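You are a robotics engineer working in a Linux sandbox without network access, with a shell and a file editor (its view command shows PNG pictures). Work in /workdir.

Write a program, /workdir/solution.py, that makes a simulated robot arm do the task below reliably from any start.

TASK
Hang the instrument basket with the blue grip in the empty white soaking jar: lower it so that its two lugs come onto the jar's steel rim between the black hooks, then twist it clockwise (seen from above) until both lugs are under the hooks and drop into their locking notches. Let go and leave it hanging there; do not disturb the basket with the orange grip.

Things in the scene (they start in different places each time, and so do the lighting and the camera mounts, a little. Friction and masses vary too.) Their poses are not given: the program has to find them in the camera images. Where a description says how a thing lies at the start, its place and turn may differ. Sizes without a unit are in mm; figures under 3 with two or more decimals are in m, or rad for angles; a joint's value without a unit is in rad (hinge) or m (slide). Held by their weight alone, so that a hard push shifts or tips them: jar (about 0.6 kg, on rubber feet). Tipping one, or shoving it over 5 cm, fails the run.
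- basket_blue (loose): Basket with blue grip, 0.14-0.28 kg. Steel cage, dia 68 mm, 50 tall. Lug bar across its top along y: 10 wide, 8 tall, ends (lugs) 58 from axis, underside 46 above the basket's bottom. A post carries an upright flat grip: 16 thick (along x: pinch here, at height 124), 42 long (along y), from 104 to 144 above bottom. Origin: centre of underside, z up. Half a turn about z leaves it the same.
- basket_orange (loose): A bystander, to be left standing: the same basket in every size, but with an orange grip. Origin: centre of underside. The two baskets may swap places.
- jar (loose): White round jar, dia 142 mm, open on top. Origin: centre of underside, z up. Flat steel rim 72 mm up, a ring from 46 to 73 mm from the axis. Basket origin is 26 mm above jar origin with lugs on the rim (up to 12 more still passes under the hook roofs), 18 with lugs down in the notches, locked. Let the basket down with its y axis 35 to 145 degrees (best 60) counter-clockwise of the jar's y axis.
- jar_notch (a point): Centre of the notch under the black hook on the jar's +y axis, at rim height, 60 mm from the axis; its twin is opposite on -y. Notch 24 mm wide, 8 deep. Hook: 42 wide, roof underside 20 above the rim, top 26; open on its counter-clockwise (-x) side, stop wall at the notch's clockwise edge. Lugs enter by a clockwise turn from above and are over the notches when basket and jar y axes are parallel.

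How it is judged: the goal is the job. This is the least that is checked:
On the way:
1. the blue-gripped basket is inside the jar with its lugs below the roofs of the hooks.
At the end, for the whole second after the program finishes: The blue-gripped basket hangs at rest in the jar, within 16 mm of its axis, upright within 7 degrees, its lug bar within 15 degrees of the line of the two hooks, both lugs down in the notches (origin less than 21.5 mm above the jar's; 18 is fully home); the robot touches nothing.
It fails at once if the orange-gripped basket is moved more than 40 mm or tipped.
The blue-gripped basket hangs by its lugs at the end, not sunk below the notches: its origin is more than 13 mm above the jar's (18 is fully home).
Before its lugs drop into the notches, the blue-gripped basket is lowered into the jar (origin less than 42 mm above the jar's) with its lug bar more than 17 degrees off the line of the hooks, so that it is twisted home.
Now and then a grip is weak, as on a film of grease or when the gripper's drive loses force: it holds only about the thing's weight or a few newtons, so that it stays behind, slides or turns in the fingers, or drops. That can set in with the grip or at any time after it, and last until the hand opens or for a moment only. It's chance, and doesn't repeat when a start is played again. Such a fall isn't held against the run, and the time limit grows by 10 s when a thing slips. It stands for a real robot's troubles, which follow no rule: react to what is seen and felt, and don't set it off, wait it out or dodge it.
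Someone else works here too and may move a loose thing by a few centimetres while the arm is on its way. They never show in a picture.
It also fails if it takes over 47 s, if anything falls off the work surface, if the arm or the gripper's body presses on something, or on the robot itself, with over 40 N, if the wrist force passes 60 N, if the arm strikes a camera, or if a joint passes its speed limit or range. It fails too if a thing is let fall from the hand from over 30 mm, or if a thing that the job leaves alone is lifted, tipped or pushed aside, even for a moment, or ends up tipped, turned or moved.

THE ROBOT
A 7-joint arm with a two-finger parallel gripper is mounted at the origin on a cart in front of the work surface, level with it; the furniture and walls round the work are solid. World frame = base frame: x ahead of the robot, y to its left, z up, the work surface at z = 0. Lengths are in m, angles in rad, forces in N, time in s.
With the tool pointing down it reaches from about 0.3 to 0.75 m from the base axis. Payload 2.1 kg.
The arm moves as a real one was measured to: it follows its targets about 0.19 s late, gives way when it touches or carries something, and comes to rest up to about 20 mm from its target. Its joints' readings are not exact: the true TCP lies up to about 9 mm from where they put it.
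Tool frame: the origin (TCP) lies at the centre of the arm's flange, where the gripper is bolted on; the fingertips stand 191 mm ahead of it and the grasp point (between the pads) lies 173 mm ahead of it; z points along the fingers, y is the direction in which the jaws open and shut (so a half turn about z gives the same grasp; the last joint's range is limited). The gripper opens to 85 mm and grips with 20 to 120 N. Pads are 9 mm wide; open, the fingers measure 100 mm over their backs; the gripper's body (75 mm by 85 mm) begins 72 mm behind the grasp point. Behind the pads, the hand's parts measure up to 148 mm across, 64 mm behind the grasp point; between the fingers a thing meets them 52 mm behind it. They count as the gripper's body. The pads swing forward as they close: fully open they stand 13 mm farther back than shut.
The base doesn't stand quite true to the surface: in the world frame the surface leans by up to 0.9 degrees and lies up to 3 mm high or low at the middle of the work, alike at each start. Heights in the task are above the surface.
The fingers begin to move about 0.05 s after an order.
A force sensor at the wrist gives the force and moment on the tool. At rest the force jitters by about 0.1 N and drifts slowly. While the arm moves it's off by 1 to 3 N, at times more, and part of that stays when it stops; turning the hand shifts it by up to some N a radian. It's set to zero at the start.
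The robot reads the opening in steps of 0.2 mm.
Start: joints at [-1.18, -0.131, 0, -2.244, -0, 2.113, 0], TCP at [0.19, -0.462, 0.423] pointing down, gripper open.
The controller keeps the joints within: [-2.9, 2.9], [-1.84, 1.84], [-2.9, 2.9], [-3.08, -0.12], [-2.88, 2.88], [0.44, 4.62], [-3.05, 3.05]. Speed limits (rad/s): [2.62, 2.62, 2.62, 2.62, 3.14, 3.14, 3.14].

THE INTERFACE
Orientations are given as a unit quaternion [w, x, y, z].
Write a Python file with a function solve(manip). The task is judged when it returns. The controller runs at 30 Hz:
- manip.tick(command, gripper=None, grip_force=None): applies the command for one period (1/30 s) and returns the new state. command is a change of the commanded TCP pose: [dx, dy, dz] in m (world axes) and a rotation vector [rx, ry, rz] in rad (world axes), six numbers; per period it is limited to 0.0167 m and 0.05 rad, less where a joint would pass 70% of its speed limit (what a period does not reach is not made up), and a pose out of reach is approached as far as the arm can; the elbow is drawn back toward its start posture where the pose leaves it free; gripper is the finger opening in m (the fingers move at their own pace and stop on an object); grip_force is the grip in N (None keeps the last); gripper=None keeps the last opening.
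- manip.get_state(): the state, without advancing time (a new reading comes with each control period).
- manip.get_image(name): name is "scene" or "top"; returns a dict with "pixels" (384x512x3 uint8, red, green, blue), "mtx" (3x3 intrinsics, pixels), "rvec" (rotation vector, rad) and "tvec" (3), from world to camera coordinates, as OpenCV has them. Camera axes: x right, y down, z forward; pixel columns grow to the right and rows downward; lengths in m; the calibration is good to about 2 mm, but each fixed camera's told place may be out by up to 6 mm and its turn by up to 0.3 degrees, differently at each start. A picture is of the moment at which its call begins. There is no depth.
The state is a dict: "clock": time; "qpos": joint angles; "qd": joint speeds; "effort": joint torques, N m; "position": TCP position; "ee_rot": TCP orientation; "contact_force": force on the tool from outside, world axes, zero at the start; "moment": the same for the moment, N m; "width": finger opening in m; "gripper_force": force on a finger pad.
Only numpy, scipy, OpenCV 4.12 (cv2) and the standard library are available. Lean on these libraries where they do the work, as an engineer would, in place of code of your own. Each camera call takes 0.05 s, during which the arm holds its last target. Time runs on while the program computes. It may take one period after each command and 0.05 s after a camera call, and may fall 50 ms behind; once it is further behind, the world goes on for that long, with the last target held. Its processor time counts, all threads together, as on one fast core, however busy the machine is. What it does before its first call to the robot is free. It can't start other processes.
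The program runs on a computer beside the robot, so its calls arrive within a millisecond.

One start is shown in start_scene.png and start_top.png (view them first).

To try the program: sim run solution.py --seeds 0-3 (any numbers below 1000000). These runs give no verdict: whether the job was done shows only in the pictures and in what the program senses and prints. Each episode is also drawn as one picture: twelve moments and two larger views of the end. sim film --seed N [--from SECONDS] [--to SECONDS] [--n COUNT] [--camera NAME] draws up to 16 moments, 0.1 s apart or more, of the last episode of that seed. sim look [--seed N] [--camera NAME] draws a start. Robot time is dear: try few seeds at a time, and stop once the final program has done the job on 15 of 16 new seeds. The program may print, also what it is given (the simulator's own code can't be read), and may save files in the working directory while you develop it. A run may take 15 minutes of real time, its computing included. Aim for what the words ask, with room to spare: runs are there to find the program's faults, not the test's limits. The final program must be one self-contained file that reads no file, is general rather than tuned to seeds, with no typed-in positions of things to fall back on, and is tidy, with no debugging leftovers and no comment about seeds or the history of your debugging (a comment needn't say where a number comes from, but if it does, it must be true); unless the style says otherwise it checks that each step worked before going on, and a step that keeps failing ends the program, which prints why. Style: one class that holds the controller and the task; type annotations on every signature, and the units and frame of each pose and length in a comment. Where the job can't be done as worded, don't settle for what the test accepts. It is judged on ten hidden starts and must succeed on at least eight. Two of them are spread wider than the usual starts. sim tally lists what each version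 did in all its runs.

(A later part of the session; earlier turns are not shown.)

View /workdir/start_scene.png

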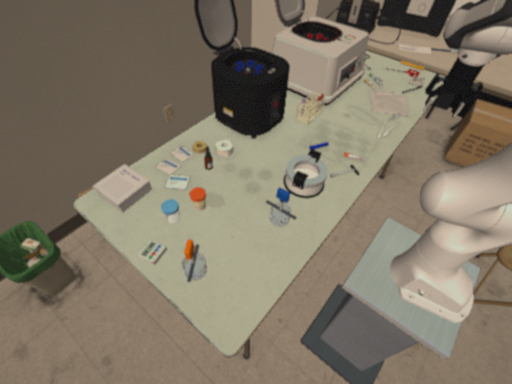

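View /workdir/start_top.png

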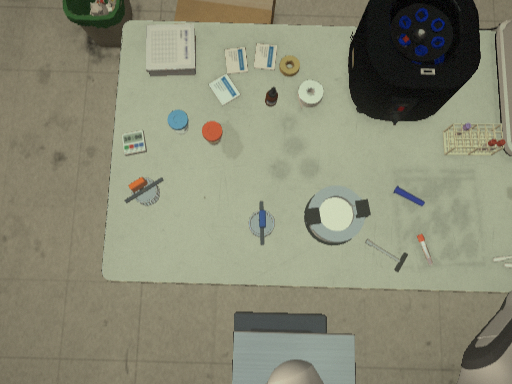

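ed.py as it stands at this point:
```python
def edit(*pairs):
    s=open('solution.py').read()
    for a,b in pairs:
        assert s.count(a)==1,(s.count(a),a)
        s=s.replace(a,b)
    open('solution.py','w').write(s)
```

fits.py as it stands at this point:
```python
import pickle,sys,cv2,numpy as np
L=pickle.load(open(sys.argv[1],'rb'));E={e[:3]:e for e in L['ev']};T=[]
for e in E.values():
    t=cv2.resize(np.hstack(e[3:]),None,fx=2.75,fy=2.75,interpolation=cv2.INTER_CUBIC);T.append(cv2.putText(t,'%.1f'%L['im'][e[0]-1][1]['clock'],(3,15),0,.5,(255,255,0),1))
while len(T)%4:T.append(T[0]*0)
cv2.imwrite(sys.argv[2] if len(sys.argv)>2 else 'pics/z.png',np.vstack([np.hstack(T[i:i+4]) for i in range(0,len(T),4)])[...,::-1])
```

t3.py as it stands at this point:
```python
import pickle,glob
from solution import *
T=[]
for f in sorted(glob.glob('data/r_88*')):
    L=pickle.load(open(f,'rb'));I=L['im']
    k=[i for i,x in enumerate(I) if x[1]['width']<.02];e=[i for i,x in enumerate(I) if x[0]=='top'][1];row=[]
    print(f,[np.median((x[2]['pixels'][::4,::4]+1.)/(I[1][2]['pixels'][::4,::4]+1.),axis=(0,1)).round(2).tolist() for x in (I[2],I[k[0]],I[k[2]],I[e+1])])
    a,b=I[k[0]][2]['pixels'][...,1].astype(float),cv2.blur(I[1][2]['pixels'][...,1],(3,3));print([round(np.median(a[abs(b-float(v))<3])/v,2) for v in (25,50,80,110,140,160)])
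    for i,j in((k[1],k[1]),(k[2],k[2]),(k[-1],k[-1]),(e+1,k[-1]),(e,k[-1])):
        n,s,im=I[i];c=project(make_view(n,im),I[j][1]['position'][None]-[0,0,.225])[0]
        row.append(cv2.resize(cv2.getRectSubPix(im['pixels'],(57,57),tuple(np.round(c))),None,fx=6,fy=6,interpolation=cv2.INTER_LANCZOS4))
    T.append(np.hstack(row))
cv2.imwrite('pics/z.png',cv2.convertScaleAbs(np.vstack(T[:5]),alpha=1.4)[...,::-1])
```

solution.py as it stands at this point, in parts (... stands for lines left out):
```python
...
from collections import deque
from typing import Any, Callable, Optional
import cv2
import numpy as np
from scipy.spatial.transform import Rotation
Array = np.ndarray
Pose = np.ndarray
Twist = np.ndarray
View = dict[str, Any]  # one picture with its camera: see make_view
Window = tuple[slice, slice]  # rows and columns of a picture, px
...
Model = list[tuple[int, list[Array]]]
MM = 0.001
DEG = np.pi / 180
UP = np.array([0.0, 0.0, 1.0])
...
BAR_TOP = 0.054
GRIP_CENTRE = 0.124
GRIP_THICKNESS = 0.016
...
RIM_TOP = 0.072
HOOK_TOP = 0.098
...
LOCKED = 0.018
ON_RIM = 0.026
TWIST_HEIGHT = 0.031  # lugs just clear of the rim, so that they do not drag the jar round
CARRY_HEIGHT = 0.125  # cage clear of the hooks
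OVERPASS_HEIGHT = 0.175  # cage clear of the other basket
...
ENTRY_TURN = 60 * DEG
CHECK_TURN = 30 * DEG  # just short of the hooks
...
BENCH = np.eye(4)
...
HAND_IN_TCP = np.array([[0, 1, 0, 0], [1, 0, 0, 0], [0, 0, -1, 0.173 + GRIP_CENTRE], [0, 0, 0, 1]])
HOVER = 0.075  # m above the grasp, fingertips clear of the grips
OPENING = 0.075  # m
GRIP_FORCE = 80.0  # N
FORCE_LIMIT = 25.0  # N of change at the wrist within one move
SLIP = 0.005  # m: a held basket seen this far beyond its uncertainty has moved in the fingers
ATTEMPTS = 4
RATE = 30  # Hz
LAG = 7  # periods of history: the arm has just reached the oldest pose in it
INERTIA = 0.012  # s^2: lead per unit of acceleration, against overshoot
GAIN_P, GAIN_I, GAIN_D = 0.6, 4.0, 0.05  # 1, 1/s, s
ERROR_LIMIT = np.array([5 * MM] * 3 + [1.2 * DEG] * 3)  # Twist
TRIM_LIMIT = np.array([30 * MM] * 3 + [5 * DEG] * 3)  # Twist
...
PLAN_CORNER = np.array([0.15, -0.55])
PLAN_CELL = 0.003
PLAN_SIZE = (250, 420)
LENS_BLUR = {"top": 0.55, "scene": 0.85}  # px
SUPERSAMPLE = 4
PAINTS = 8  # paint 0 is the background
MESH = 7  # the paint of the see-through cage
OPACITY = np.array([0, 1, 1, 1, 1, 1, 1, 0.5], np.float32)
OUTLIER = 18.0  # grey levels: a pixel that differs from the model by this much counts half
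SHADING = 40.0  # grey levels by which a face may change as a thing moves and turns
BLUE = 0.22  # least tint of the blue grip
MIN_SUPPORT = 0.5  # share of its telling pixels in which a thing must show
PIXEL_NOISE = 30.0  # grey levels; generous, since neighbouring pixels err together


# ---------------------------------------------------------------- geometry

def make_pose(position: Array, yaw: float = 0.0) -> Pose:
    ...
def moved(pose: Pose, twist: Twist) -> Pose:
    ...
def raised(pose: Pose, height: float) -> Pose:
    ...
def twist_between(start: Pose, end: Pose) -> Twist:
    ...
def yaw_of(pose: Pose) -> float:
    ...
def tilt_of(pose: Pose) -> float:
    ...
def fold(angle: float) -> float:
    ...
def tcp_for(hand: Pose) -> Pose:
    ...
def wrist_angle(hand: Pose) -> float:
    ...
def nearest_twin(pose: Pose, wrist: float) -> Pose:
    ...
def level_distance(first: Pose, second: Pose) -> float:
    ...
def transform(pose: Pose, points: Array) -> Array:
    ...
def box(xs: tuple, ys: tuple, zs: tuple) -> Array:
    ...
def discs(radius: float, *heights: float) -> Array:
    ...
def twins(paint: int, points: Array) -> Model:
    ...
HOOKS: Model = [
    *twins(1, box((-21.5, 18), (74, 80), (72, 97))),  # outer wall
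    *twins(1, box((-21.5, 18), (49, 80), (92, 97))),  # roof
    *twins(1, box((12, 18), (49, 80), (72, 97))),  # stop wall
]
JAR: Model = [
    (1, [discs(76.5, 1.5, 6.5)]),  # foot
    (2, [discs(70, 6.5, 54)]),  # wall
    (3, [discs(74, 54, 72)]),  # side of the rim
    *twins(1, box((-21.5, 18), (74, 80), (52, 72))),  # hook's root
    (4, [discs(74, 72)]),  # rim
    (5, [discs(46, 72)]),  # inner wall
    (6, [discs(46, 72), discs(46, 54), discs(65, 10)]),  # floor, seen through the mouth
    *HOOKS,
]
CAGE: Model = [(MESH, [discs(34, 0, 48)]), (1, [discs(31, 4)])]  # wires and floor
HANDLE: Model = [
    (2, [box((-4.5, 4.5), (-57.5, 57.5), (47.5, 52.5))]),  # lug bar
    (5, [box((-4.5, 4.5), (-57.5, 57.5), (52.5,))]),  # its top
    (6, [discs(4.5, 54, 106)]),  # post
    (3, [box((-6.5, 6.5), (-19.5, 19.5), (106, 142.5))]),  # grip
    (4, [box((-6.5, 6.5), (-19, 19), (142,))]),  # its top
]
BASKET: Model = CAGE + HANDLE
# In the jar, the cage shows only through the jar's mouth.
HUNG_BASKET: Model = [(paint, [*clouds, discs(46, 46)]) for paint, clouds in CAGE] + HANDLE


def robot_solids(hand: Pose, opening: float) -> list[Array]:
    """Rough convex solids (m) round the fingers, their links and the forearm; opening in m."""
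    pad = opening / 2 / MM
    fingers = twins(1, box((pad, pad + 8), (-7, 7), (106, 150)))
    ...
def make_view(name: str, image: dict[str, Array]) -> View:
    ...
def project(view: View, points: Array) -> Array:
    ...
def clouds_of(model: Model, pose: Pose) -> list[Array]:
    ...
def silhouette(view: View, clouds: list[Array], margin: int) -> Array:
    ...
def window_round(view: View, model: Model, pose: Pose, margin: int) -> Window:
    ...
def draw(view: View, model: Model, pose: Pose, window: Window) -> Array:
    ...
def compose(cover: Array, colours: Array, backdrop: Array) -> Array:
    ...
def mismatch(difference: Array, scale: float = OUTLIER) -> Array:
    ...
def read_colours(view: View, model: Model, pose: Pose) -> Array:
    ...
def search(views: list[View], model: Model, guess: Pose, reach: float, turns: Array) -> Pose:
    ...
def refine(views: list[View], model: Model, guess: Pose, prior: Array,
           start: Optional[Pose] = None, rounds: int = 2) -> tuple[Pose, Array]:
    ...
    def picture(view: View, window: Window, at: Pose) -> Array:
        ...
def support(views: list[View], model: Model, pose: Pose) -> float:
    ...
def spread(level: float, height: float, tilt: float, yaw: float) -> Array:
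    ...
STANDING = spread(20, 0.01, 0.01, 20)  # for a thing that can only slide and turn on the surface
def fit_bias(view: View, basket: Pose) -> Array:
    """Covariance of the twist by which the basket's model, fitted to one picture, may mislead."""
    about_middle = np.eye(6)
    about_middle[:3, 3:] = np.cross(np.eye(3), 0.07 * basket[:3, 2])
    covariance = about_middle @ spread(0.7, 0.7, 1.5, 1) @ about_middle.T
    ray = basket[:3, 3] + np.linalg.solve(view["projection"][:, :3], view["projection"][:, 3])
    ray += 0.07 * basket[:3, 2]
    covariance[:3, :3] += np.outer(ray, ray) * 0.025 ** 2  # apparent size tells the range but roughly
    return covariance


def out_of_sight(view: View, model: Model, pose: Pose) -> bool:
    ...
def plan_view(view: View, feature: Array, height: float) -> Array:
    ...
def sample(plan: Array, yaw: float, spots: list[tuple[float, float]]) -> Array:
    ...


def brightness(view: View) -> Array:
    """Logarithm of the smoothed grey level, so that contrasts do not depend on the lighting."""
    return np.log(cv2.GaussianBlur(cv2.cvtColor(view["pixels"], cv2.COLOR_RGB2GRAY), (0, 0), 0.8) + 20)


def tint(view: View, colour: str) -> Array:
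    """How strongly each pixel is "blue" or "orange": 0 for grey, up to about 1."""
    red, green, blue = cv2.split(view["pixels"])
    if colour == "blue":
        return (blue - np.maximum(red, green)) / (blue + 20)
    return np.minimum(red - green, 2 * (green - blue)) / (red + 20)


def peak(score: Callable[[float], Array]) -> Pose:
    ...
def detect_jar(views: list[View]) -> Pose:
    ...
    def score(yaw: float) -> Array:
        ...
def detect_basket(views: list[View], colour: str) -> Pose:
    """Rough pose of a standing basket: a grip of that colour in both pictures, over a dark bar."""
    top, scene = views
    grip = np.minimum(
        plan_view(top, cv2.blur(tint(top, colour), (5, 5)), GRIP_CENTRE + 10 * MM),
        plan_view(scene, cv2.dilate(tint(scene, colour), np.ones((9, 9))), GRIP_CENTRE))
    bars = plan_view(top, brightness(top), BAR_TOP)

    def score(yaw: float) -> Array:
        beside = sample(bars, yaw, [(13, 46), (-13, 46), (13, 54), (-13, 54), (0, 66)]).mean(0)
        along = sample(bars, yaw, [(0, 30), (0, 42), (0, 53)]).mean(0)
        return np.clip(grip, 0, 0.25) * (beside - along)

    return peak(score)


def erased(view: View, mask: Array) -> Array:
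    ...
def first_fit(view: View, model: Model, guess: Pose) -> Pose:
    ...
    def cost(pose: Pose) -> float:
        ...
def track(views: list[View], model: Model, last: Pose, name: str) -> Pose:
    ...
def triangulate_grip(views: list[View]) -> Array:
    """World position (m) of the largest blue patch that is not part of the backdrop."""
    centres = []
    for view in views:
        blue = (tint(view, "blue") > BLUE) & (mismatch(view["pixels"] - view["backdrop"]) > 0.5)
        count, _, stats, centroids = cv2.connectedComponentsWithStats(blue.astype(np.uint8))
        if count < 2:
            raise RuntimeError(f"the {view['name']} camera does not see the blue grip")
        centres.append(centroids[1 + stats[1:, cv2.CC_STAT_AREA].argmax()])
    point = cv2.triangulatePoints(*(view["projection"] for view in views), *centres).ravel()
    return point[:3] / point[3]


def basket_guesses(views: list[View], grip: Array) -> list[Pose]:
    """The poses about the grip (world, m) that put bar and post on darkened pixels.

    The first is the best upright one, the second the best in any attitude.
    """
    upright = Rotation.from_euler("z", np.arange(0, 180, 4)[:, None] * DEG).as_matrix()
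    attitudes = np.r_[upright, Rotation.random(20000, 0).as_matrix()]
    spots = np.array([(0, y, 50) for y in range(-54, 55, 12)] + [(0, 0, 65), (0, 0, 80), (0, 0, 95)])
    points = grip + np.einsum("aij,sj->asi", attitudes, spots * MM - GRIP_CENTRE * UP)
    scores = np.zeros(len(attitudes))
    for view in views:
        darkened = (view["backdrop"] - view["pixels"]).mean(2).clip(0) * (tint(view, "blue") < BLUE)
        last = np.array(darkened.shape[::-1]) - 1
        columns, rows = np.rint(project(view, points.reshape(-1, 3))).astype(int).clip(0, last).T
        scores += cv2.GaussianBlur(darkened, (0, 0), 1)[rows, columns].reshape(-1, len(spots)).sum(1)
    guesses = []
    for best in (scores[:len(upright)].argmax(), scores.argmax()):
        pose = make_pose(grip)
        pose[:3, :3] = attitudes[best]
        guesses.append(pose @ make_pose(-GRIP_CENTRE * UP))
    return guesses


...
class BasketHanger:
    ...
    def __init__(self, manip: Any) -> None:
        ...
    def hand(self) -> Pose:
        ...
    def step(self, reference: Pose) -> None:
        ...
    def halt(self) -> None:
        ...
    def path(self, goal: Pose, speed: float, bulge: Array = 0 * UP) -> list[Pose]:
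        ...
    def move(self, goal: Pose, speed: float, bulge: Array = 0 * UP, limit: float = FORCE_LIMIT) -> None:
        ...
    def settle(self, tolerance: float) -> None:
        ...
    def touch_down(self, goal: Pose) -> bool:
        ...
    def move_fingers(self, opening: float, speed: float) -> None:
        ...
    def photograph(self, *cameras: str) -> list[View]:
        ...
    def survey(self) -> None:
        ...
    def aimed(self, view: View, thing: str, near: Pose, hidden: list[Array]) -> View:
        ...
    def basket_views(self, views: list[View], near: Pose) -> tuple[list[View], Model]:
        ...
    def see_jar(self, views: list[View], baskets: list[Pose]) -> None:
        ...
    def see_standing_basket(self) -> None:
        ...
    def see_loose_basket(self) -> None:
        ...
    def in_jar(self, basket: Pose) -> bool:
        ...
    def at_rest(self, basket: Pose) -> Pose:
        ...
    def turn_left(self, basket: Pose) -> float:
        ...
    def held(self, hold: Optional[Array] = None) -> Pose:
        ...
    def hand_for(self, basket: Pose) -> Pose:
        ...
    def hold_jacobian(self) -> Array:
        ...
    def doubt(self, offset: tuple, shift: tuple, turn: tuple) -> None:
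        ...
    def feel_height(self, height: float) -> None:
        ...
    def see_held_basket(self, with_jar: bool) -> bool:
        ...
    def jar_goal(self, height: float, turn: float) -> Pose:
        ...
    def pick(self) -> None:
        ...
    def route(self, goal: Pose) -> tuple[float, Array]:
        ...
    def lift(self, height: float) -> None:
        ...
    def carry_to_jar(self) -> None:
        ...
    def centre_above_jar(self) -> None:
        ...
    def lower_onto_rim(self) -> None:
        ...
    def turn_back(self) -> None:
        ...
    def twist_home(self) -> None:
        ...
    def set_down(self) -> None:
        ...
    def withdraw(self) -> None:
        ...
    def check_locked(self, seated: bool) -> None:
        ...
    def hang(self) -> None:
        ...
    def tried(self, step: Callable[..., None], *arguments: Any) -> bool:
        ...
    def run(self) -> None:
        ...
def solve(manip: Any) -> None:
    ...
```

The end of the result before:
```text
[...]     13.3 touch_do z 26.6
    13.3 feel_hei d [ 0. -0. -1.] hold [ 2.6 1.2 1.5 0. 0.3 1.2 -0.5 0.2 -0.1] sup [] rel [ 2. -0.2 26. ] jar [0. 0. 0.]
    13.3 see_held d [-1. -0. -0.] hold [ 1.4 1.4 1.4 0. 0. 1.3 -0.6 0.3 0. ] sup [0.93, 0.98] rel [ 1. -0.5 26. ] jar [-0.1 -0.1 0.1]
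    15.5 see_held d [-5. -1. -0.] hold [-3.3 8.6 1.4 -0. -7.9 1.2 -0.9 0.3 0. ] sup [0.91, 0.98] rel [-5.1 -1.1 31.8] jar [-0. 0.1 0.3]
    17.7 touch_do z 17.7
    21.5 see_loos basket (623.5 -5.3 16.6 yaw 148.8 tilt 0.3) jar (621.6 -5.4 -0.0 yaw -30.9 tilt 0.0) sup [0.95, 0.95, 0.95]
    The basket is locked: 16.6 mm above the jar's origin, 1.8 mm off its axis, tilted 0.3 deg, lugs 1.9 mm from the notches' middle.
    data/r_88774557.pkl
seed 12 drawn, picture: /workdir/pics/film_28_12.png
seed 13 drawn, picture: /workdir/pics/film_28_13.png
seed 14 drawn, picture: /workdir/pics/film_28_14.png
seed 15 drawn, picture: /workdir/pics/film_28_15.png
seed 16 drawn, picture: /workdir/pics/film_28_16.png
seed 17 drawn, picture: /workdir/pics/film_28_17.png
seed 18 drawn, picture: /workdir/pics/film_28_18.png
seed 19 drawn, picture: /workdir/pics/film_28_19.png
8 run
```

```bash
cd /workdir; wc solution.py; cat > t7.py <<'E'
import pickle,glob,cv2,numpy as np
T=[]
for f in sorted(glob.glob('data/r_887*')):
    L=pickle.load(open(f,'rb'));E={e[:3]:e for e in L['ev']};n=len(L['im'])
    T.append(np.hstack([x[8:60,10:62] for k in(n-3,n-2) for x in E[k,False,'scene'][3:]]))
im=np.vstack([np.hstack(T[i:i+2]) for i in range(0,8,2)])
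cv2.imwrite('pics/z.png',cv2.convertScaleAbs(cv2.resize(im,None,fx=4.5,fy=4.5,interpolation=cv2.INTER_CUBIC),alpha=1.3)[...,::-1])
E
python3 t7.py; sed -n '/^class BasketHanger/,$p' solution.py
```

View /workdir/pics/z.png

```text
  992  6350 50302 solution.py
class BasketHanger:
    """Controller and task. A step that fails raises RuntimeError with the reason."""

    def __init__(self, manip: Any) -> None:
        self.manip = manip
        self.state = manip.get_state()
        self.park = self.hand()  # hand pose, world: out of both cameras' way
        self.sent = tcp_for(self.park)  # TCP pose, world frame: last commanded
        self.references = deque([self.park] * LAG, maxlen=LAG)  # hand poses, world: last wanted
        self.error = np.zeros(6)  # Twist from the hand to where it should be by now
        self.trim = np.zeros(6)  # Twist: integral term against sag and friction
        self.opening = OPENING  # m
        self.holding = False

        self.jar = self.basket = self.bystander = np.eye(4)  # poses, world: as last seen
        self.stand = np.eye(4)  # pose, world: where the basket last stood on the surface
        self.backdrops: dict[str, Array] = {}  # per camera: the bench without jar and basket
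        self.colours: dict[tuple[str, str], Array] = {}  # per camera and thing
        self.anchors: list[tuple[Pose, dict[str, Array]]] = []  # pose; each camera's bias there, m

        # Kalman filter for the held basket: offset from the arm's reading to the cameras' (world,
        # m), then shift (m) and rotation vector (rad) of the grip in the hand frame.
        self.hold = np.zeros(9)
        self.hold_covariance = np.eye(9)

    # ---- arm

    def hand(self) -> Pose:
        """Pose of the hand frame as the joints read it."""
        tcp = make_pose(self.state["position"])
        tcp[:3, :3] = Rotation.from_quat(self.state["ee_rot"], scalar_first=True).as_matrix()
        return np.linalg.inv(BENCH) @ tcp @ HAND_IN_TCP

    def step(self, reference: Pose) -> None:
        """One control period toward a hand pose, with feedback on the lag-free error."""
        self.references.append(reference)
        error = twist_between(self.hand(), self.references[0]).clip(-ERROR_LIMIT, ERROR_LIMIT)
        self.trim = (self.trim + GAIN_I / RATE * error).clip(-TRIM_LIMIT, TRIM_LIMIT)
        feedback = self.trim + GAIN_P * error + GAIN_D * RATE * (error - self.error)
        acceleration = (reference - 2 * self.references[-2] + self.references[-3])[:3, 3] * RATE ** 2
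        target = make_pose(INERTIA * acceleration) @ moved(reference, feedback)
        command = twist_between(self.sent, tcp_for(target))
        command /= max(1, np.linalg.norm(command[:3]) / 0.0165, np.linalg.norm(command[3:]) / 0.049)
        self.sent, self.error = moved(self.sent, command), error
        self.state = self.manip.tick(command, self.opening, GRIP_FORCE)
        if self.holding and self.state["width"] < GRIP_THICKNESS / 2:
            self.holding = False
            raise RuntimeError("the basket slipped out of the fingers")

    def halt(self) -> None:
        """Make the hand's present pose the wanted one."""
        self.references.extend([self.hand()] * LAG)

    def path(self, goal: Pose, speed: float, bulge: Array = 0 * UP) -> list[Pose]:
        """Hand poses, one per period, to the goal at up to speed (m/s).

        bulge (world, m) displaces the middle of the way. The hand turns the way round that keeps
        the last joint in its range.
        """
        start = self.references[-1]
        swing = np.arctan2(goal[1, 3], goal[0, 3]) - np.arctan2(start[1, 3], start[0, 3])
        wrist = wrist_angle(goal) - wrist_angle(start)
        spin = np.r_[0, 0, 0, (swing - wrist) * UP]
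        rest = twist_between(start, moved(goal, -spin))
        length = np.hypot(np.linalg.norm(rest[:3]), np.pi * np.linalg.norm(bulge))
        duration = max(length / speed, abs(spin[5]) / 1.1, abs(wrist) / 1.3, np.linalg.norm(rest[3:]) / 0.6)
        periods = int(duration * RATE) + 1
        pace = np.convolve(np.ones(periods), np.hanning(min(periods + 6 + int(50 * np.sqrt(length)), 18))[1:-1])
        return [moved(moved(start, share * rest + np.r_[np.sin(np.pi * share) * bulge, 0, 0, 0]), share * spin)
                for share in np.cumsum(pace) / pace.sum()]

    def move(self, goal: Pose, speed: float, bulge: Array = 0 * UP, limit: float = FORCE_LIMIT) -> None:
        """Follow the path to a hand pose; fail if the wrist force changes by over limit (N)."""
        before = self.state["contact_force"]
        for pose in self.path(goal, speed, bulge):
            self.step(pose)
            if np.linalg.norm(self.state["contact_force"] - before) > limit:
                raise RuntimeError("the hand ran into something")

    def settle(self, tolerance: float) -> None:
        """Wait until the hand is steady within tolerance (m) of the wanted pose."""
        goal, steady = self.references[-1], 0
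        for _ in range(2 * RATE):
            self.step(goal)
            error = twist_between(self.hand(), goal)
            miss = max(np.linalg.norm(error[:3]), 0.1 * np.linalg.norm(error[3:]))
            steady = steady + 1 if miss < tolerance else 0
            if steady == 3:
                return
        if miss > tolerance + 4 * MM:
            raise RuntimeError(f"the hand stays {miss / MM:.0f} mm from its target")

    def touch_down(self, goal: Pose) -> bool:
        """Sink slowly to a hand pose; stop and return True if the hand is pushed up and stalls."""
        forces, heights = [self.state["contact_force"][2]] * 6, [self.hand()[2, 3]] * 3
        for pose in self.path(goal, 0.035) + [goal] * LAG:
            self.step(pose)
            forces.append(self.state["contact_force"][2])
            heights.append(self.hand()[2, 3])
            push = min(forces[-2:]) - np.median(forces[-40:-5])
            if push > 10 or (push > 3 and heights[-3] - heights[-1] < 0.5 * MM):
                self.halt()
                return True
        return False

    def move_fingers(self, opening: float, speed: float) -> None:
        """Bring the fingers to an opening (m) at speed (m/s) while the hand stays."""
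        start = self.state["width"]
        periods = int(abs(opening - start) / speed * RATE) + 2
        for self.opening in [*np.linspace(start, opening, periods)[1:], *[opening] * 4]:
            self.step(self.references[-1])

    # ---- seeing

    def photograph(self, *cameras: str) -> list[View]:
        """Fresh pictures from the named cameras, brought to the exposure of the backdrops."""
        self.state = self.manip.get_state()
        views = [make_view(camera, self.manip.get_image(camera)) for camera in cameras]
        for view in views:
            first = self.backdrops.get(view["name"], view["pixels"])
            view["pixels"] *= np.median((first[::4, ::4].sum(2) + 1) / (view["pixels"][::4, ::4].sum(2) + 1))
        return views

    def survey(self) -> None:
        """Find the things, and learn their colours, the backdrops and the cameras' biases."""
        views = self.photograph("top", "scene")
        self.bystander = detect_basket(views, "orange")
        things = {"jar": (JAR, detect_jar(views)), "basket": (BASKET, detect_basket(views, "blue"))}
        seen: dict[str, dict[str, Pose]] = {thing: {} for thing in things}
        for view in views:
            camera = view["name"]
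            for model, guess in things.values():
                view["backdrop"] = erased(view, silhouette(view, clouds_of(model, guess), 6))
            covered = np.zeros(view["clear"].shape, np.uint8)
            for thing, (model, guess) in things.items():
                pose = first_fit(view, model, guess)
                colours = read_colours(view, model, pose)
                if support([{**view, "colours": colours}], model, pose) < MIN_SUPPORT:
                    raise RuntimeError(f"the {camera} camera does not show the {thing}")
                seen[thing][camera], self.colours[camera, thing] = pose, colours
                covered |= silhouette(view, clouds_of(model, pose), 3)
            self.backdrops[camera] = cv2.inpaint(cv2.convertScaleAbs(view["pixels"]), covered, 3,
                                                 cv2.INPAINT_TELEA).astype(np.float32)
        for poses in seen.values():
            mean = moved(poses["top"], twist_between(poses["top"], poses["scene"]) / 2)
            self.anchors.append((mean, {camera: (pose - mean)[:3, 3] for camera, pose in poses.items()}))
        self.jar, self.basket = (pose for pose, _ in self.anchors)

    def aimed(self, view: View, thing: str, near: Pose, hidden: list[Array]) -> View:
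        """The view set up for a thing near a pose, less what the hand and other solids hide."""
        camera = view["name"]
        weights = [1 / (level_distance(near, pose) + MM) ** 2 for pose, _ in self.anchors]
        bias = np.average([biases[camera] for _, biases in self.anchors], 0, weights)
        view = {**view, "projection": view["projection"] @ make_pose(bias),
                "backdrop": self.backdrops[camera], "colours": self.colours[camera, thing]}
        robot = robot_solids(make_pose(self.hold[:3]) @ self.hand(), self.state["width"])
        view["clear"] = ~(silhouette(view, robot, 0) | silhouette(view, hidden, 1))
        if thing == "basket":
            view["clear"] |= tint(view, "blue") > BLUE
        return view

    def basket_views(self, views: list[View], near: Pose) -> tuple[list[View], Model]:
        """Views with the jar drawn into their backdrops, and the model, for a basket near a pose."""
        hung = self.in_jar(near)
        result = []
        for view in views:
            view = self.aimed(view, "basket", near, clouds_of(HOOKS, self.jar) if hung else [])
            window = window_round(view, JAR, self.jar, 3)
            backdrop = view["backdrop"].copy()
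            backdrop[window] = compose(draw(view, JAR, self.jar, window),
                                       self.colours[view["name"], "jar"], backdrop[window])
            result.append({**view, "backdrop": backdrop})
        return result, HUNG_BASKET if hung else BASKET

    def see_jar(self, views: list[View], baskets: list[Pose]) -> None:
        """Update the jar's pose, given the poses of the baskets that may hide part of it."""
        hidden = [cloud for pose in baskets
                  for cloud in clouds_of(HANDLE if self.in_jar(pose) else BASKET, pose)]
        self.jar = track([self.aimed(view, "jar", self.jar, hidden) for view in views], JAR, self.jar, "jar")

    def see_standing_basket(self) -> None:
        """Update the pose of the basket below the open hand, which hides it from the top camera."""
        views, model = self.basket_views(self.photograph("scene"), self.basket)
        if not out_of_sight(views[0], model, self.basket):
            self.basket = track(views, model, self.basket, "basket")

    def see_loose_basket(self) -> None:
        """From the parking pose, find the jar, and the basket in whatever place and attitude."""
        pictures = self.photograph("top", "scene")
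        self.see_jar(pictures, [self.bystander])
        for _ in range(2):  # the cameras' biases depend on the place
            grip = triangulate_grip(self.basket_views(pictures, self.basket)[0])
            self.basket = make_pose(grip - GRIP_CENTRE * UP)
        views, model = self.basket_views(pictures, self.basket)
        fits = [refine(views, model, guess, spread(10, 10, 10, 10))[0] for guess in basket_guesses(views, grip)]
        best = max(fits, key=lambda pose: support(views, model, pose))
        if support(views, model, best) < MIN_SUPPORT:
            raise RuntimeError("the basket cannot be made out")
        self.basket = best

    def in_jar(self, basket: Pose) -> bool:
        """Whether a basket at this pose is in the jar, its lugs lower than the hooks' tops."""
        return level_distance(basket, self.jar) < 0.025 and basket[2, 3] - self.jar[2, 3] < 0.042

    def at_rest(self, basket: Pose) -> Pose:
        """A level basket's pose put exactly onto what bears it; any other pose as it is."""
        height = 0.0
        if self.in_jar(basket):
            height = LOCKED if abs(self.turn_left(basket)) < 6 * DEG else ON_RIM
        if tilt_of(basket) > 4 * DEG or abs(basket[2, 3] - height) > 12 * MM:
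            return basket
        return make_pose(np.r_[basket[:2, 3], height], yaw_of(basket))

    def turn_left(self, basket: Pose) -> float:
        """The clockwise turn (rad) that takes a basket's lugs from this pose to the notches."""
        return fold(yaw_of(basket) - yaw_of(self.jar) - 70 * DEG) + 70 * DEG

    # ---- the held basket's pose

    def held(self, hold: Optional[Array] = None) -> Pose:
        """Pose of the held basket according to the filter's state, or to another state."""
        hold = self.hold if hold is None else hold
        in_hand = moved(make_pose(GRIP_CENTRE * UP), hold[3:]) @ make_pose(-GRIP_CENTRE * UP)
        return make_pose(hold[:3]) @ self.hand() @ in_hand

    def hand_for(self, basket: Pose) -> Pose:
        """The hand pose that puts the held basket at a pose."""
        back = make_pose(-self.hold[:3])
        return back @ basket @ np.linalg.inv(back @ self.held()) @ self.hand()

    def hold_jacobian(self) -> Array:
        """The held basket's twist per unit of each of the filter's states, 6x9."""
        return np.array([twist_between(self.held(), self.held(self.hold + nudge))
                         for nudge in np.eye(9) * 1e-5]).T / 1e-5

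    def doubt(self, offset: tuple, shift: tuple, turn: tuple) -> None:
        """Add standard deviations to the filter: offset and shift in mm, turn in degrees."""
        self.hold_covariance += np.diag(np.r_[np.r_[offset, shift] * MM, np.array(turn) * DEG] ** 2)

    def feel_height(self, height: float) -> None:
        """Tell the filter that the held basket rests with its origin at a world height (m)."""
        row = self.hold_jacobian()[2]
        gain = self.hold_covariance @ row / (row @ self.hold_covariance @ row + (0.3 * MM) ** 2)
        self.hold = self.hold + gain * (height - self.held()[2, 3])
        self.hold_covariance -= np.outer(gain, row @ self.hold_covariance)

    def see_held_basket(self, with_jar: bool) -> bool:
        """Update the filter from the scene camera; return whether the basket has moved in the fingers."""
        pictures = self.photograph("scene")
        guess = self.held()
        if with_jar:
            self.see_jar(pictures, [self.bystander, guess])
        views, model = self.basket_views(pictures, guess)
        if out_of_sight(views[0], model, guess):
            return False
        start = search(views, model, guess, 0.04, np.zeros(1))
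        start = refine(views, model, start, spread(20, 0.01, 0.01, 5), rounds=1)[0]
        self.doubt((0.5, 0.5, 0.2), (0, 0.2, 0.2), (0.2, 0.1, 0.5))
        jacobian = self.hold_jacobian()
        uncertainty = np.sqrt(np.trace(jacobian[:3] @ self.hold_covariance @ jacobian[:3].T))
        slipped = bool(level_distance(start, guess) > SLIP + 1.3 * uncertainty)
        if slipped:
            self.doubt((0, 0, 0), (0, 3, 12), (5, 0, 0))
        prior = jacobian @ self.hold_covariance @ jacobian.T + fit_bias(views[0], guess)
        pose, posterior = refine(views, model, guess, prior, start)
        if support(views, model, pose) < MIN_SUPPORT:
            raise RuntimeError("the basket is not seen in the hand")
        gain = self.hold_covariance @ jacobian.T @ np.linalg.inv(prior)
        self.hold = self.hold + gain @ twist_between(guess, pose)
        self.hold_covariance -= gain @ (prior - posterior) @ gain.T
        return slipped

    # ---- task

    def jar_goal(self, height: float, turn: float) -> Pose:
        """Pose of the held basket on the jar's axis, at a height (m) and turn (rad) in its frame."""
        held = self.held()
        wrist = wrist_angle(held) + self.turn_left(held) - turn
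        return nearest_twin(self.jar @ make_pose(height * UP, turn), wrist)

    def pick(self) -> None:
        """Take the basket by its grip, following it if it has been moved meanwhile."""
        if tilt_of(self.basket) > 40 * DEG:
            raise RuntimeError("the basket lies on its side")
        wrist = 30 * DEG - 0.7 * self.turn_left(self.basket) if self.in_jar(self.basket) else -0.5
        self.basket = nearest_twin(self.at_rest(self.basket), wrist)
        above = make_pose(HOVER * UP)
        for _ in range(3):
            self.move(self.basket @ above, 0.42)
            self.settle(8 * MM)
            aim = self.basket
            self.see_standing_basket()
            if level_distance(aim, self.basket) > 8 * MM:
                continue
            aim = self.basket
            self.move(aim, 0.12, limit=12)
            self.settle(3 * MM)
            self.see_standing_basket()
            if level_distance(aim, self.basket) < 5 * MM:
                break
            self.move(aim @ above, 0.2)
        else:
            raise RuntimeError("the basket does not stay in one place")
        self.move_fingers(0.0, 0.11)
        if abs(self.state["width"] - GRIP_THICKNESS) > 5 * MM:
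            raise RuntimeError(f"the fingers closed to {self.state['width'] / MM:.0f} mm, not on the grip")
        self.holding = True
        if level_distance(self.basket, self.jar) > 0.1:
            self.stand = self.basket
        self.hold, self.hold_covariance = np.zeros(9), np.zeros((9, 9))
        self.doubt((5, 5, 4), (0.7, 6, 4), (0.6, 0.5, 1))
        self.see_held_basket(with_jar=False)
        self.feel_height(self.basket[2, 3])

    def route(self, goal: Pose) -> tuple[float, Array]:
        """Height (m) and bulge (world, m) of a way to the goal that avoids the other basket."""
        start, end, obstacle = (pose[:2, 3] for pose in (self.held(), goal, self.bystander))
        wanted = min(0.12, 0.95 * np.linalg.norm([start - obstacle, end - obstacle], axis=1).min())
        shares = np.linspace(0, 1, 40)[:, None]
        across = np.cross(UP, np.r_[end - start, 0]) / (np.linalg.norm(end - start) + MM)
        for size in sorted(np.linspace(-0.2, 0.2, 41), key=abs):
            way = start + shares * (end - start) + np.sin(np.pi * shares) * size * across[:2]
            in_reach = size == 0 or (way[:, 0].min() > 0.34 and np.linalg.norm(way, axis=1).max() < 0.74)
            if in_reach and np.linalg.norm(way - obstacle, axis=1).min() > wanted:
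                return CARRY_HEIGHT, size * across
        return OVERPASS_HEIGHT, 0 * UP

    def lift(self, height: float) -> None:
        """Raise the held basket upright to a world height (m)."""
        held = self.held()
        self.move(self.hand_for(make_pose(np.r_[held[:2, 3], height], yaw_of(held))), 0.18)
        self.settle(6 * MM)

    def carry_to_jar(self) -> None:
        """Lift the basket, check that it is held firmly, and bring it above the jar."""
        height, bulge = self.route(self.jar)
        self.lift(height)
        self.doubt((1, 1, 1), (0, 0.5, 1.5), (0.4, 0, 0))
        if self.see_held_basket(with_jar=False) or self.state["gripper_force"] < GRIP_FORCE / 4:
            raise RuntimeError("the basket is loose in the fingers")
        entry = self.jar @ make_pose(height * UP, ENTRY_TURN)
        wrist = np.clip(wrist_angle(self.held()), -1.0, 0.0)  # leaves the last joint room to twist
        self.move(self.hand_for(nearest_twin(entry, wrist)), 0.3, bulge)
        self.doubt((3, 3, 1.5), (0, 0.5, 1.5), (0.5, 0.2, 0.5))
        self.settle(5 * MM)

    def centre_above_jar(self) -> None:
        """Line the basket up with the jar's mouth, as seen in one picture."""
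        for _ in range(4):
            self.see_held_basket(with_jar=True)
            goal = self.jar_goal(HOOK_TOP + 12 * MM, ENTRY_TURN)
            if level_distance(self.held(), goal) < 3 * MM and self.held()[2, 3] < goal[2, 3] + 0.025:
                return
            self.move(self.hand_for(goal), 0.12)
            self.settle(2 * MM)
        raise RuntimeError("the basket cannot be centred above the jar")

    def lower_onto_rim(self) -> None:
        """Let the basket down into the jar until its lugs meet the rim between the hooks."""
        for _ in range(3):
            if not self.in_jar(self.held()):
                self.centre_above_jar()
            if not self.touch_down(self.hand_for(self.jar_goal(ON_RIM - 20 * MM, ENTRY_TURN))):
                raise RuntimeError("the rim was not felt")
            if self.held()[2, 3] - self.jar[2, 3] < (ON_RIM + RIM_TOP) / 2:
                self.feel_height(self.jar[2, 3] + ON_RIM)
                return
            self.feel_height(self.jar[2, 3] + RIM_TOP)  # it is the cage that stands on the rim
            self.lift(CARRY_HEIGHT)
        raise RuntimeError("the cage does not enter the jar")

    def turn_back(self) -> None:
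        """Bring a basket that was taken up inside the jar back to where the twist begins."""
        for turn in (self.turn_left(self.held()), ENTRY_TURN):
            self.move(self.hand_for(self.jar_goal(TWIST_HEIGHT, turn)), 0.04)
            self.settle(3 * MM)

    def twist_home(self) -> None:
        """Turn the lugs clockwise under the hooks, keeping centred, and let them into the notches."""
        for turn in (ENTRY_TURN, CHECK_TURN, 0.0):
            if turn != CHECK_TURN:
                self.see_held_basket(with_jar=True)
            if not self.in_jar(self.held()):
                raise RuntimeError("the basket is not in the jar")
            self.move(self.hand_for(self.jar_goal(TWIST_HEIGHT, turn)), 0.04)
            self.settle(2.5 * MM)
        if not self.touch_down(self.hand_for(self.jar_goal(LOCKED - 12 * MM, 0.0))):
            raise RuntimeError("the notches were not felt")
        if self.held()[2, 3] - self.jar[2, 3] > (LOCKED + ON_RIM) / 2:
            raise RuntimeError("the lugs did not drop into the notches")

    def set_down(self) -> None:
        """Rest the held basket in the jar if it is there already, or else where it stood."""
        if self.in_jar(self.held()):
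            self.touch_down(raised(self.hand(), self.jar[2, 3] + LOCKED - 8 * MM - self.held()[2, 3]))
            return
        if level_distance(self.held(), self.stand) > 0.03:
            height, bulge = self.route(self.stand)
            self.lift(height)
            self.move(self.hand_for(raised(self.stand, height)), 0.3, bulge)
        self.move(self.hand_for(raised(self.stand, 0.035)), 0.15)
        self.touch_down(self.hand_for(raised(self.stand, -0.012)))

    def withdraw(self) -> None:
        """Open the fingers, draw them off the grip and park the arm."""
        self.holding = False
        self.move_fingers(OPENING, 0.15)
        clear = self.references[-1] @ make_pose(HOVER * UP)
        self.move(raised(clear, max(0, self.park[2, 3] - clear[2, 3])), 0.2)
        unturned = wrist_angle(self.park) - np.clip(wrist_angle(clear), -1.0, 1.0)
        self.move(self.park @ make_pose(0 * UP, unturned), 0.42)
        self.settle(20 * MM)

    def check_locked(self, seated: bool) -> None:
        """Fail unless the basket, as last seen, hangs level with both lugs in their notches.

        The pictures give its height only roughly, so unless it was felt to drop (seated), both
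        lugs must be seen well within the notches.
        """
        pose = np.linalg.inv(self.jar) @ self.basket  # jar frame
        height, offset, tilt = pose[2, 3], np.linalg.norm(pose[:2, 3]), tilt_of(pose)
        aside = np.abs(transform(pose, box((0,), (-55, 55), (50,)))[:, 0]).max()
        seen = (f"{height / MM:.1f} mm above the jar's origin, {offset / MM:.1f} mm off its axis, "
                f"tilted {tilt / DEG:.1f} deg, lugs {aside / MM:.1f} mm from the notches' middle")
        if (abs(height - LOCKED) > 8 * MM or offset > 12 * MM or tilt > 4 * DEG
                or aside > (10 if seated else 6) * MM):
            raise RuntimeError(f"the basket is not locked: {seen}")
        print(f"The basket is locked: {seen}.")

    def hang(self) -> None:
        """One try at the job, from wherever the basket is to where it can be let go."""
        self.pick()
        if self.in_jar(self.held()):
            self.turn_back()
        else:
            self.carry_to_jar()
        self.lower_onto_rim()
        self.twist_home()

    def tried(self, step: Callable[..., None], *arguments: Any) -> bool:
        """Run a step; if it fails, stop the arm, say why and return False."""
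        try:
            step(*arguments)
        except RuntimeError as failure:
            self.halt()
            print(f"{self.state['clock']:.1f} s: {failure}.")
            return False
        return True

    def run(self) -> None:
        """Do the job, taking the basket afresh until it is seen to hang locked."""
        if not any(self.tried(self.survey) for _ in range(ATTEMPTS)):
            print("Giving up: the jar and the basket were not found.")
            return
        for _ in range(ATTEMPTS):
            seated = self.tried(self.hang)
            if self.holding and not seated:
                self.tried(self.set_down)
            if not any(self.tried(self.withdraw) and self.tried(self.see_loose_basket) for _ in range(2)):
                print("Giving up: the arm cannot stand back and find the basket.")
                return
            if self.tried(self.check_locked, seated):
                return
        print(f"Giving up: the basket is not locked after {ATTEMPTS} tries.")


def solve(manip: Any) -> None:
    """Entry point."""
    cv2.setNumThreads(1)
    BasketHanger(manip).run()
```

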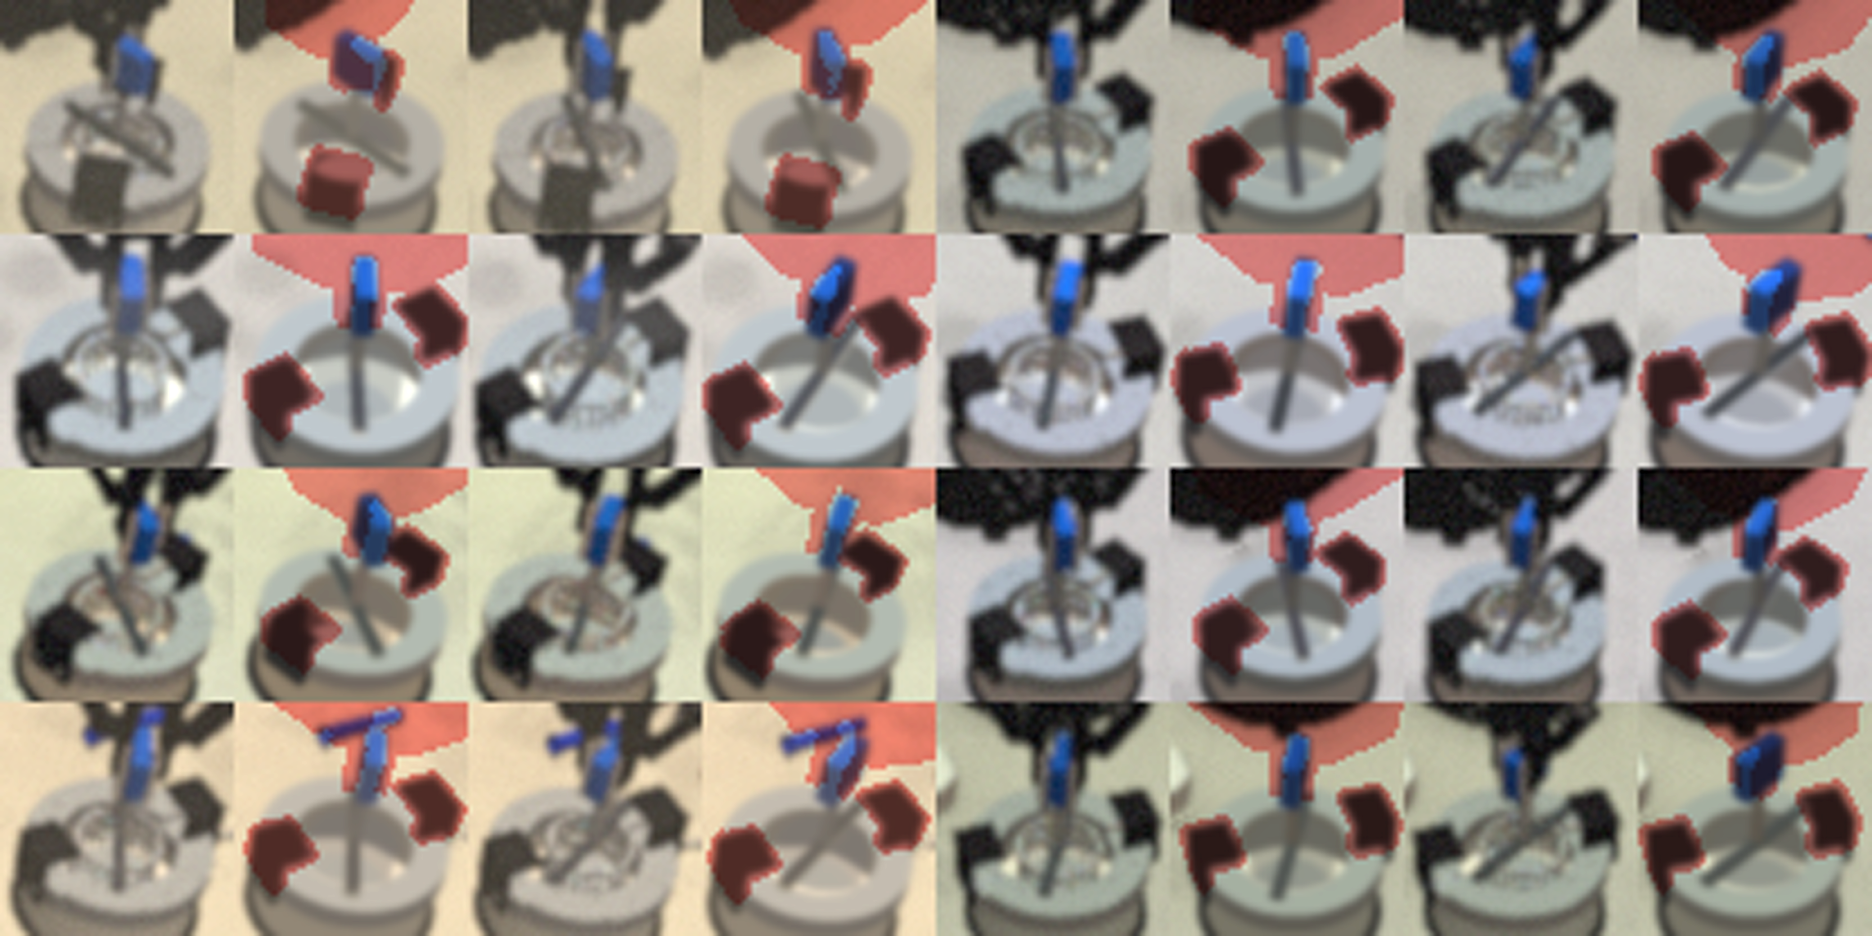

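```bash
cd /workdir; cp solution.py v2.py; export OMP_NUM_THREADS=1
cat > t8.py <<'E'
import pickle,sys,glob,importlib
from multiprocessing import Pool
S=importlib.import_module(sys.argv[1]);globals().update({k:v for k,v in vars(S).items() if k[0]!='_'})
cv2.setNumThreads(0)
np.set_printoptions(suppress=True,linewidth=200,precision=1,sign=' ',floatmode='fixed')
class F:
    def __init__(s,I): s.I=I;s.i=0
    def get_state(s): return s.I[s.i][1]
    def get_image(s,n): s.i+=1;return s.I[s.i-1][2]
def one(f):
    L=pickle.load(open(f,'rb'));I=L['im'];m=F(I);h=BasketHanger(m);h.survey();e=[i for i,x in enumerate(I) if x[0]=='top'][1];k=0;felt=0;sl=0
    while m.i<e:
        h.state=m.get_state()
        if h.state['width']>.02: h.see_standing_basket();continue
        if k==0: h.hold_covariance*=0;h.doubt((5, 5, 4), (0.7, 6, 4), (0.6, 0.5, 1))
        if k==1: h.doubt((1, 1, 1), (0, 0.5, 1.5), (0.4, 0, 0))
        if k==2: h.doubt((3, 3, 1.5), (0, 0.5, 1.5), (0.5, 0.2, 0.5))
        if k>2 and not felt and h.in_jar(h.held()): felt=h.held()[2,3];h.feel_height(ON_RIM)
        a=h.held();sl+=h.see_held_basket(k>1);d=(h.held()-a)[:2,3]
        if k==0:h.feel_height(0)
        k+=1
    t=h.state['clock'];h.state=[s for s in L['s'] if t<s['clock']<I[e][1]['clock'] and s['width']<.015][-2];p=h.held()-h.jar
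    h.see_loose_basket();q=h.basket-h.jar
    return np.r_[felt-ON_RIM,d,(q-p)[:2,3],q[2,3]-LOCKED,sl/1e3]*1e3
R=np.array(Pool(4).map(one,sorted(glob.glob('data/r_88*'))[:14]))
print('touch, midtwist xy, end err xy, stereo z, slips\n mean',R.mean(0),'\n rms ',(R**2).mean(0)**.5,'\n max ',abs(R).max(0))
E
python3 t8.py v2
python3 - <<'E'
from ed import edit
edit(('''def tint(view: View, colour: str) -> Array:''','''def tint(pixels: Array, colour: str) -> Array:'''),
('cv2.split(view["pixels"])','np.moveaxis(pixels, -1, 0)'),
('tint(top, colour)','tint(top["pixels"], colour)'),('tint(scene, colour)','tint(scene["pixels"], colour)'),
('(tint(view, "blue") > BLUE) &','grip_coloured(view) &'),('(tint(view, "blue") < BLUE)','~grip_coloured(view)'),
('BLUE = 0.22  # least tint of the blue grip\n',''),
('''def peak(''','''def grip_coloured(view: View) -> Array:
    """Mask of the pixels that are nearer in tint to the basket's grip than to its steel floor."""
    grip, steel = tint(view["colours"][[3, 1]], "blue")
    return tint(view["pixels"], "blue") > (grip + max(steel, 0)) / 2


def peak('''),
('''        view["clear"] = ~(silhouette(view, robot, 0) | silhouette(view, hidden, 1))
''','''        covered = silhouette(view, robot, 0) | silhouette(view, hidden, 1)
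        view["clear"] = ~covered
'''),
('''            view["clear"] |= tint(view, "blue") > BLUE
''','''            view["clear"] |= grip_coloured(view)
            view["covered"] = covered
'''))
s=open('solution.py').read();open('va.py','w').write(s)
b=s.replace('''            result.append({**view''','''            backdrop[view["covered"]] = view["colours"][2]
            result.append({**view''');open('vb.py','w').write(b)
ring=lambda s:s.replace("HUNG_BASKET: Model = [(paint, [*clouds, discs(46, 46)]) for paint, clouds in CAGE] + HANDLE","HUNG_BASKET: Model = [(paint, [*clouds, discs(46, 46)]) for paint, clouds in CAGE] + [(1,[discs(34.5,48)]),(MESH,[discs(31,48)]),(1,[discs(31,48),discs(31,4)])] + HANDLE")
open('vc.py','w').write(ring(b))
open('vd.py','w').write(b.replace('spread(0.7, 0.7, 1.5, 1)','spread(1.5, 1.5, 1.5, 1)'))
open('ve.py','w').write(ring(b).replace('spread(0.7, 0.7, 1.5, 1)','spread(1.5, 1.5, 1.5, 1)'))
E
for v in va vb vc vd ve; do echo $v; python3 t8.py $v | tail -3; done
```

```text
touch, midtwist xy, end err xy, stereo z, slips
 mean [-0.6 -2.4 -0.6  0.7 -0.7 -0.7  0.0] 
 rms  [ 1.8  2.8  1.0  2.0  2.2  2.4  0.0] 
 max  [ 3.9  5.0  2.1  4.0  4.5  4.6  0.0]
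va
 mean [-0.7 -2.4 -0.6  0.9 -0.6 -1.1  0.0] 
 rms  [ 1.8  2.8  1.2  2.4  2.1  2.3  0.0] 
 max  [ 4.1  5.4  2.5  5.2  4.4  4.5  0.0]
vb
 mean [-0.5 -2.4 -0.7  0.9 -0.6 -1.0  0.0] 
 rms  [ 1.7  2.8  1.2  2.2  1.9  2.3  0.0] 
 max  [ 3.8  4.9  2.6  4.0  4.0  4.5  0.0]
vc
 mean [-0.5 -2.4 -0.7  1.0 -1.0 -1.3  0.0] 
 rms  [ 1.7  2.9  1.1  2.3  2.0  2.4  0.0] 
 max  [ 3.8  5.3  2.5  3.9  3.9  4.7  0.0]
vd
 mean [-0.5 -2.0 -0.5 -0.5 -0.7 -1.0  0.0] 
 rms  [ 1.6  2.3  1.0  2.3  2.0  2.3  0.0] 
 max  [ 3.3  4.1  2.2  4.0  4.2  4.6  0.0]
ve
 mean [-0.5 -2.0 -0.5 -0.4 -0.9 -1.3  0.0] 
 rms  [ 1.6  2.3  0.9  2.3  2.0  2.4  0.0] 
 max  [ 3.3  4.1  1.8  4.0  3.9  4.8  0.0]
/workdir/ve.py:258: RuntimeWarning: overflow encountered in multiply
  cv2.fillConvexPoly(paints, np.rint(patch * 16).astype(np.int32), paint, shift=4)
/workdir/ve.py:258: RuntimeWarning: invalid value encountered in cast
  cv2.fillConvexPoly(paints, np.rint(patch * 16).astype(np.int32), paint, shift=4)
```

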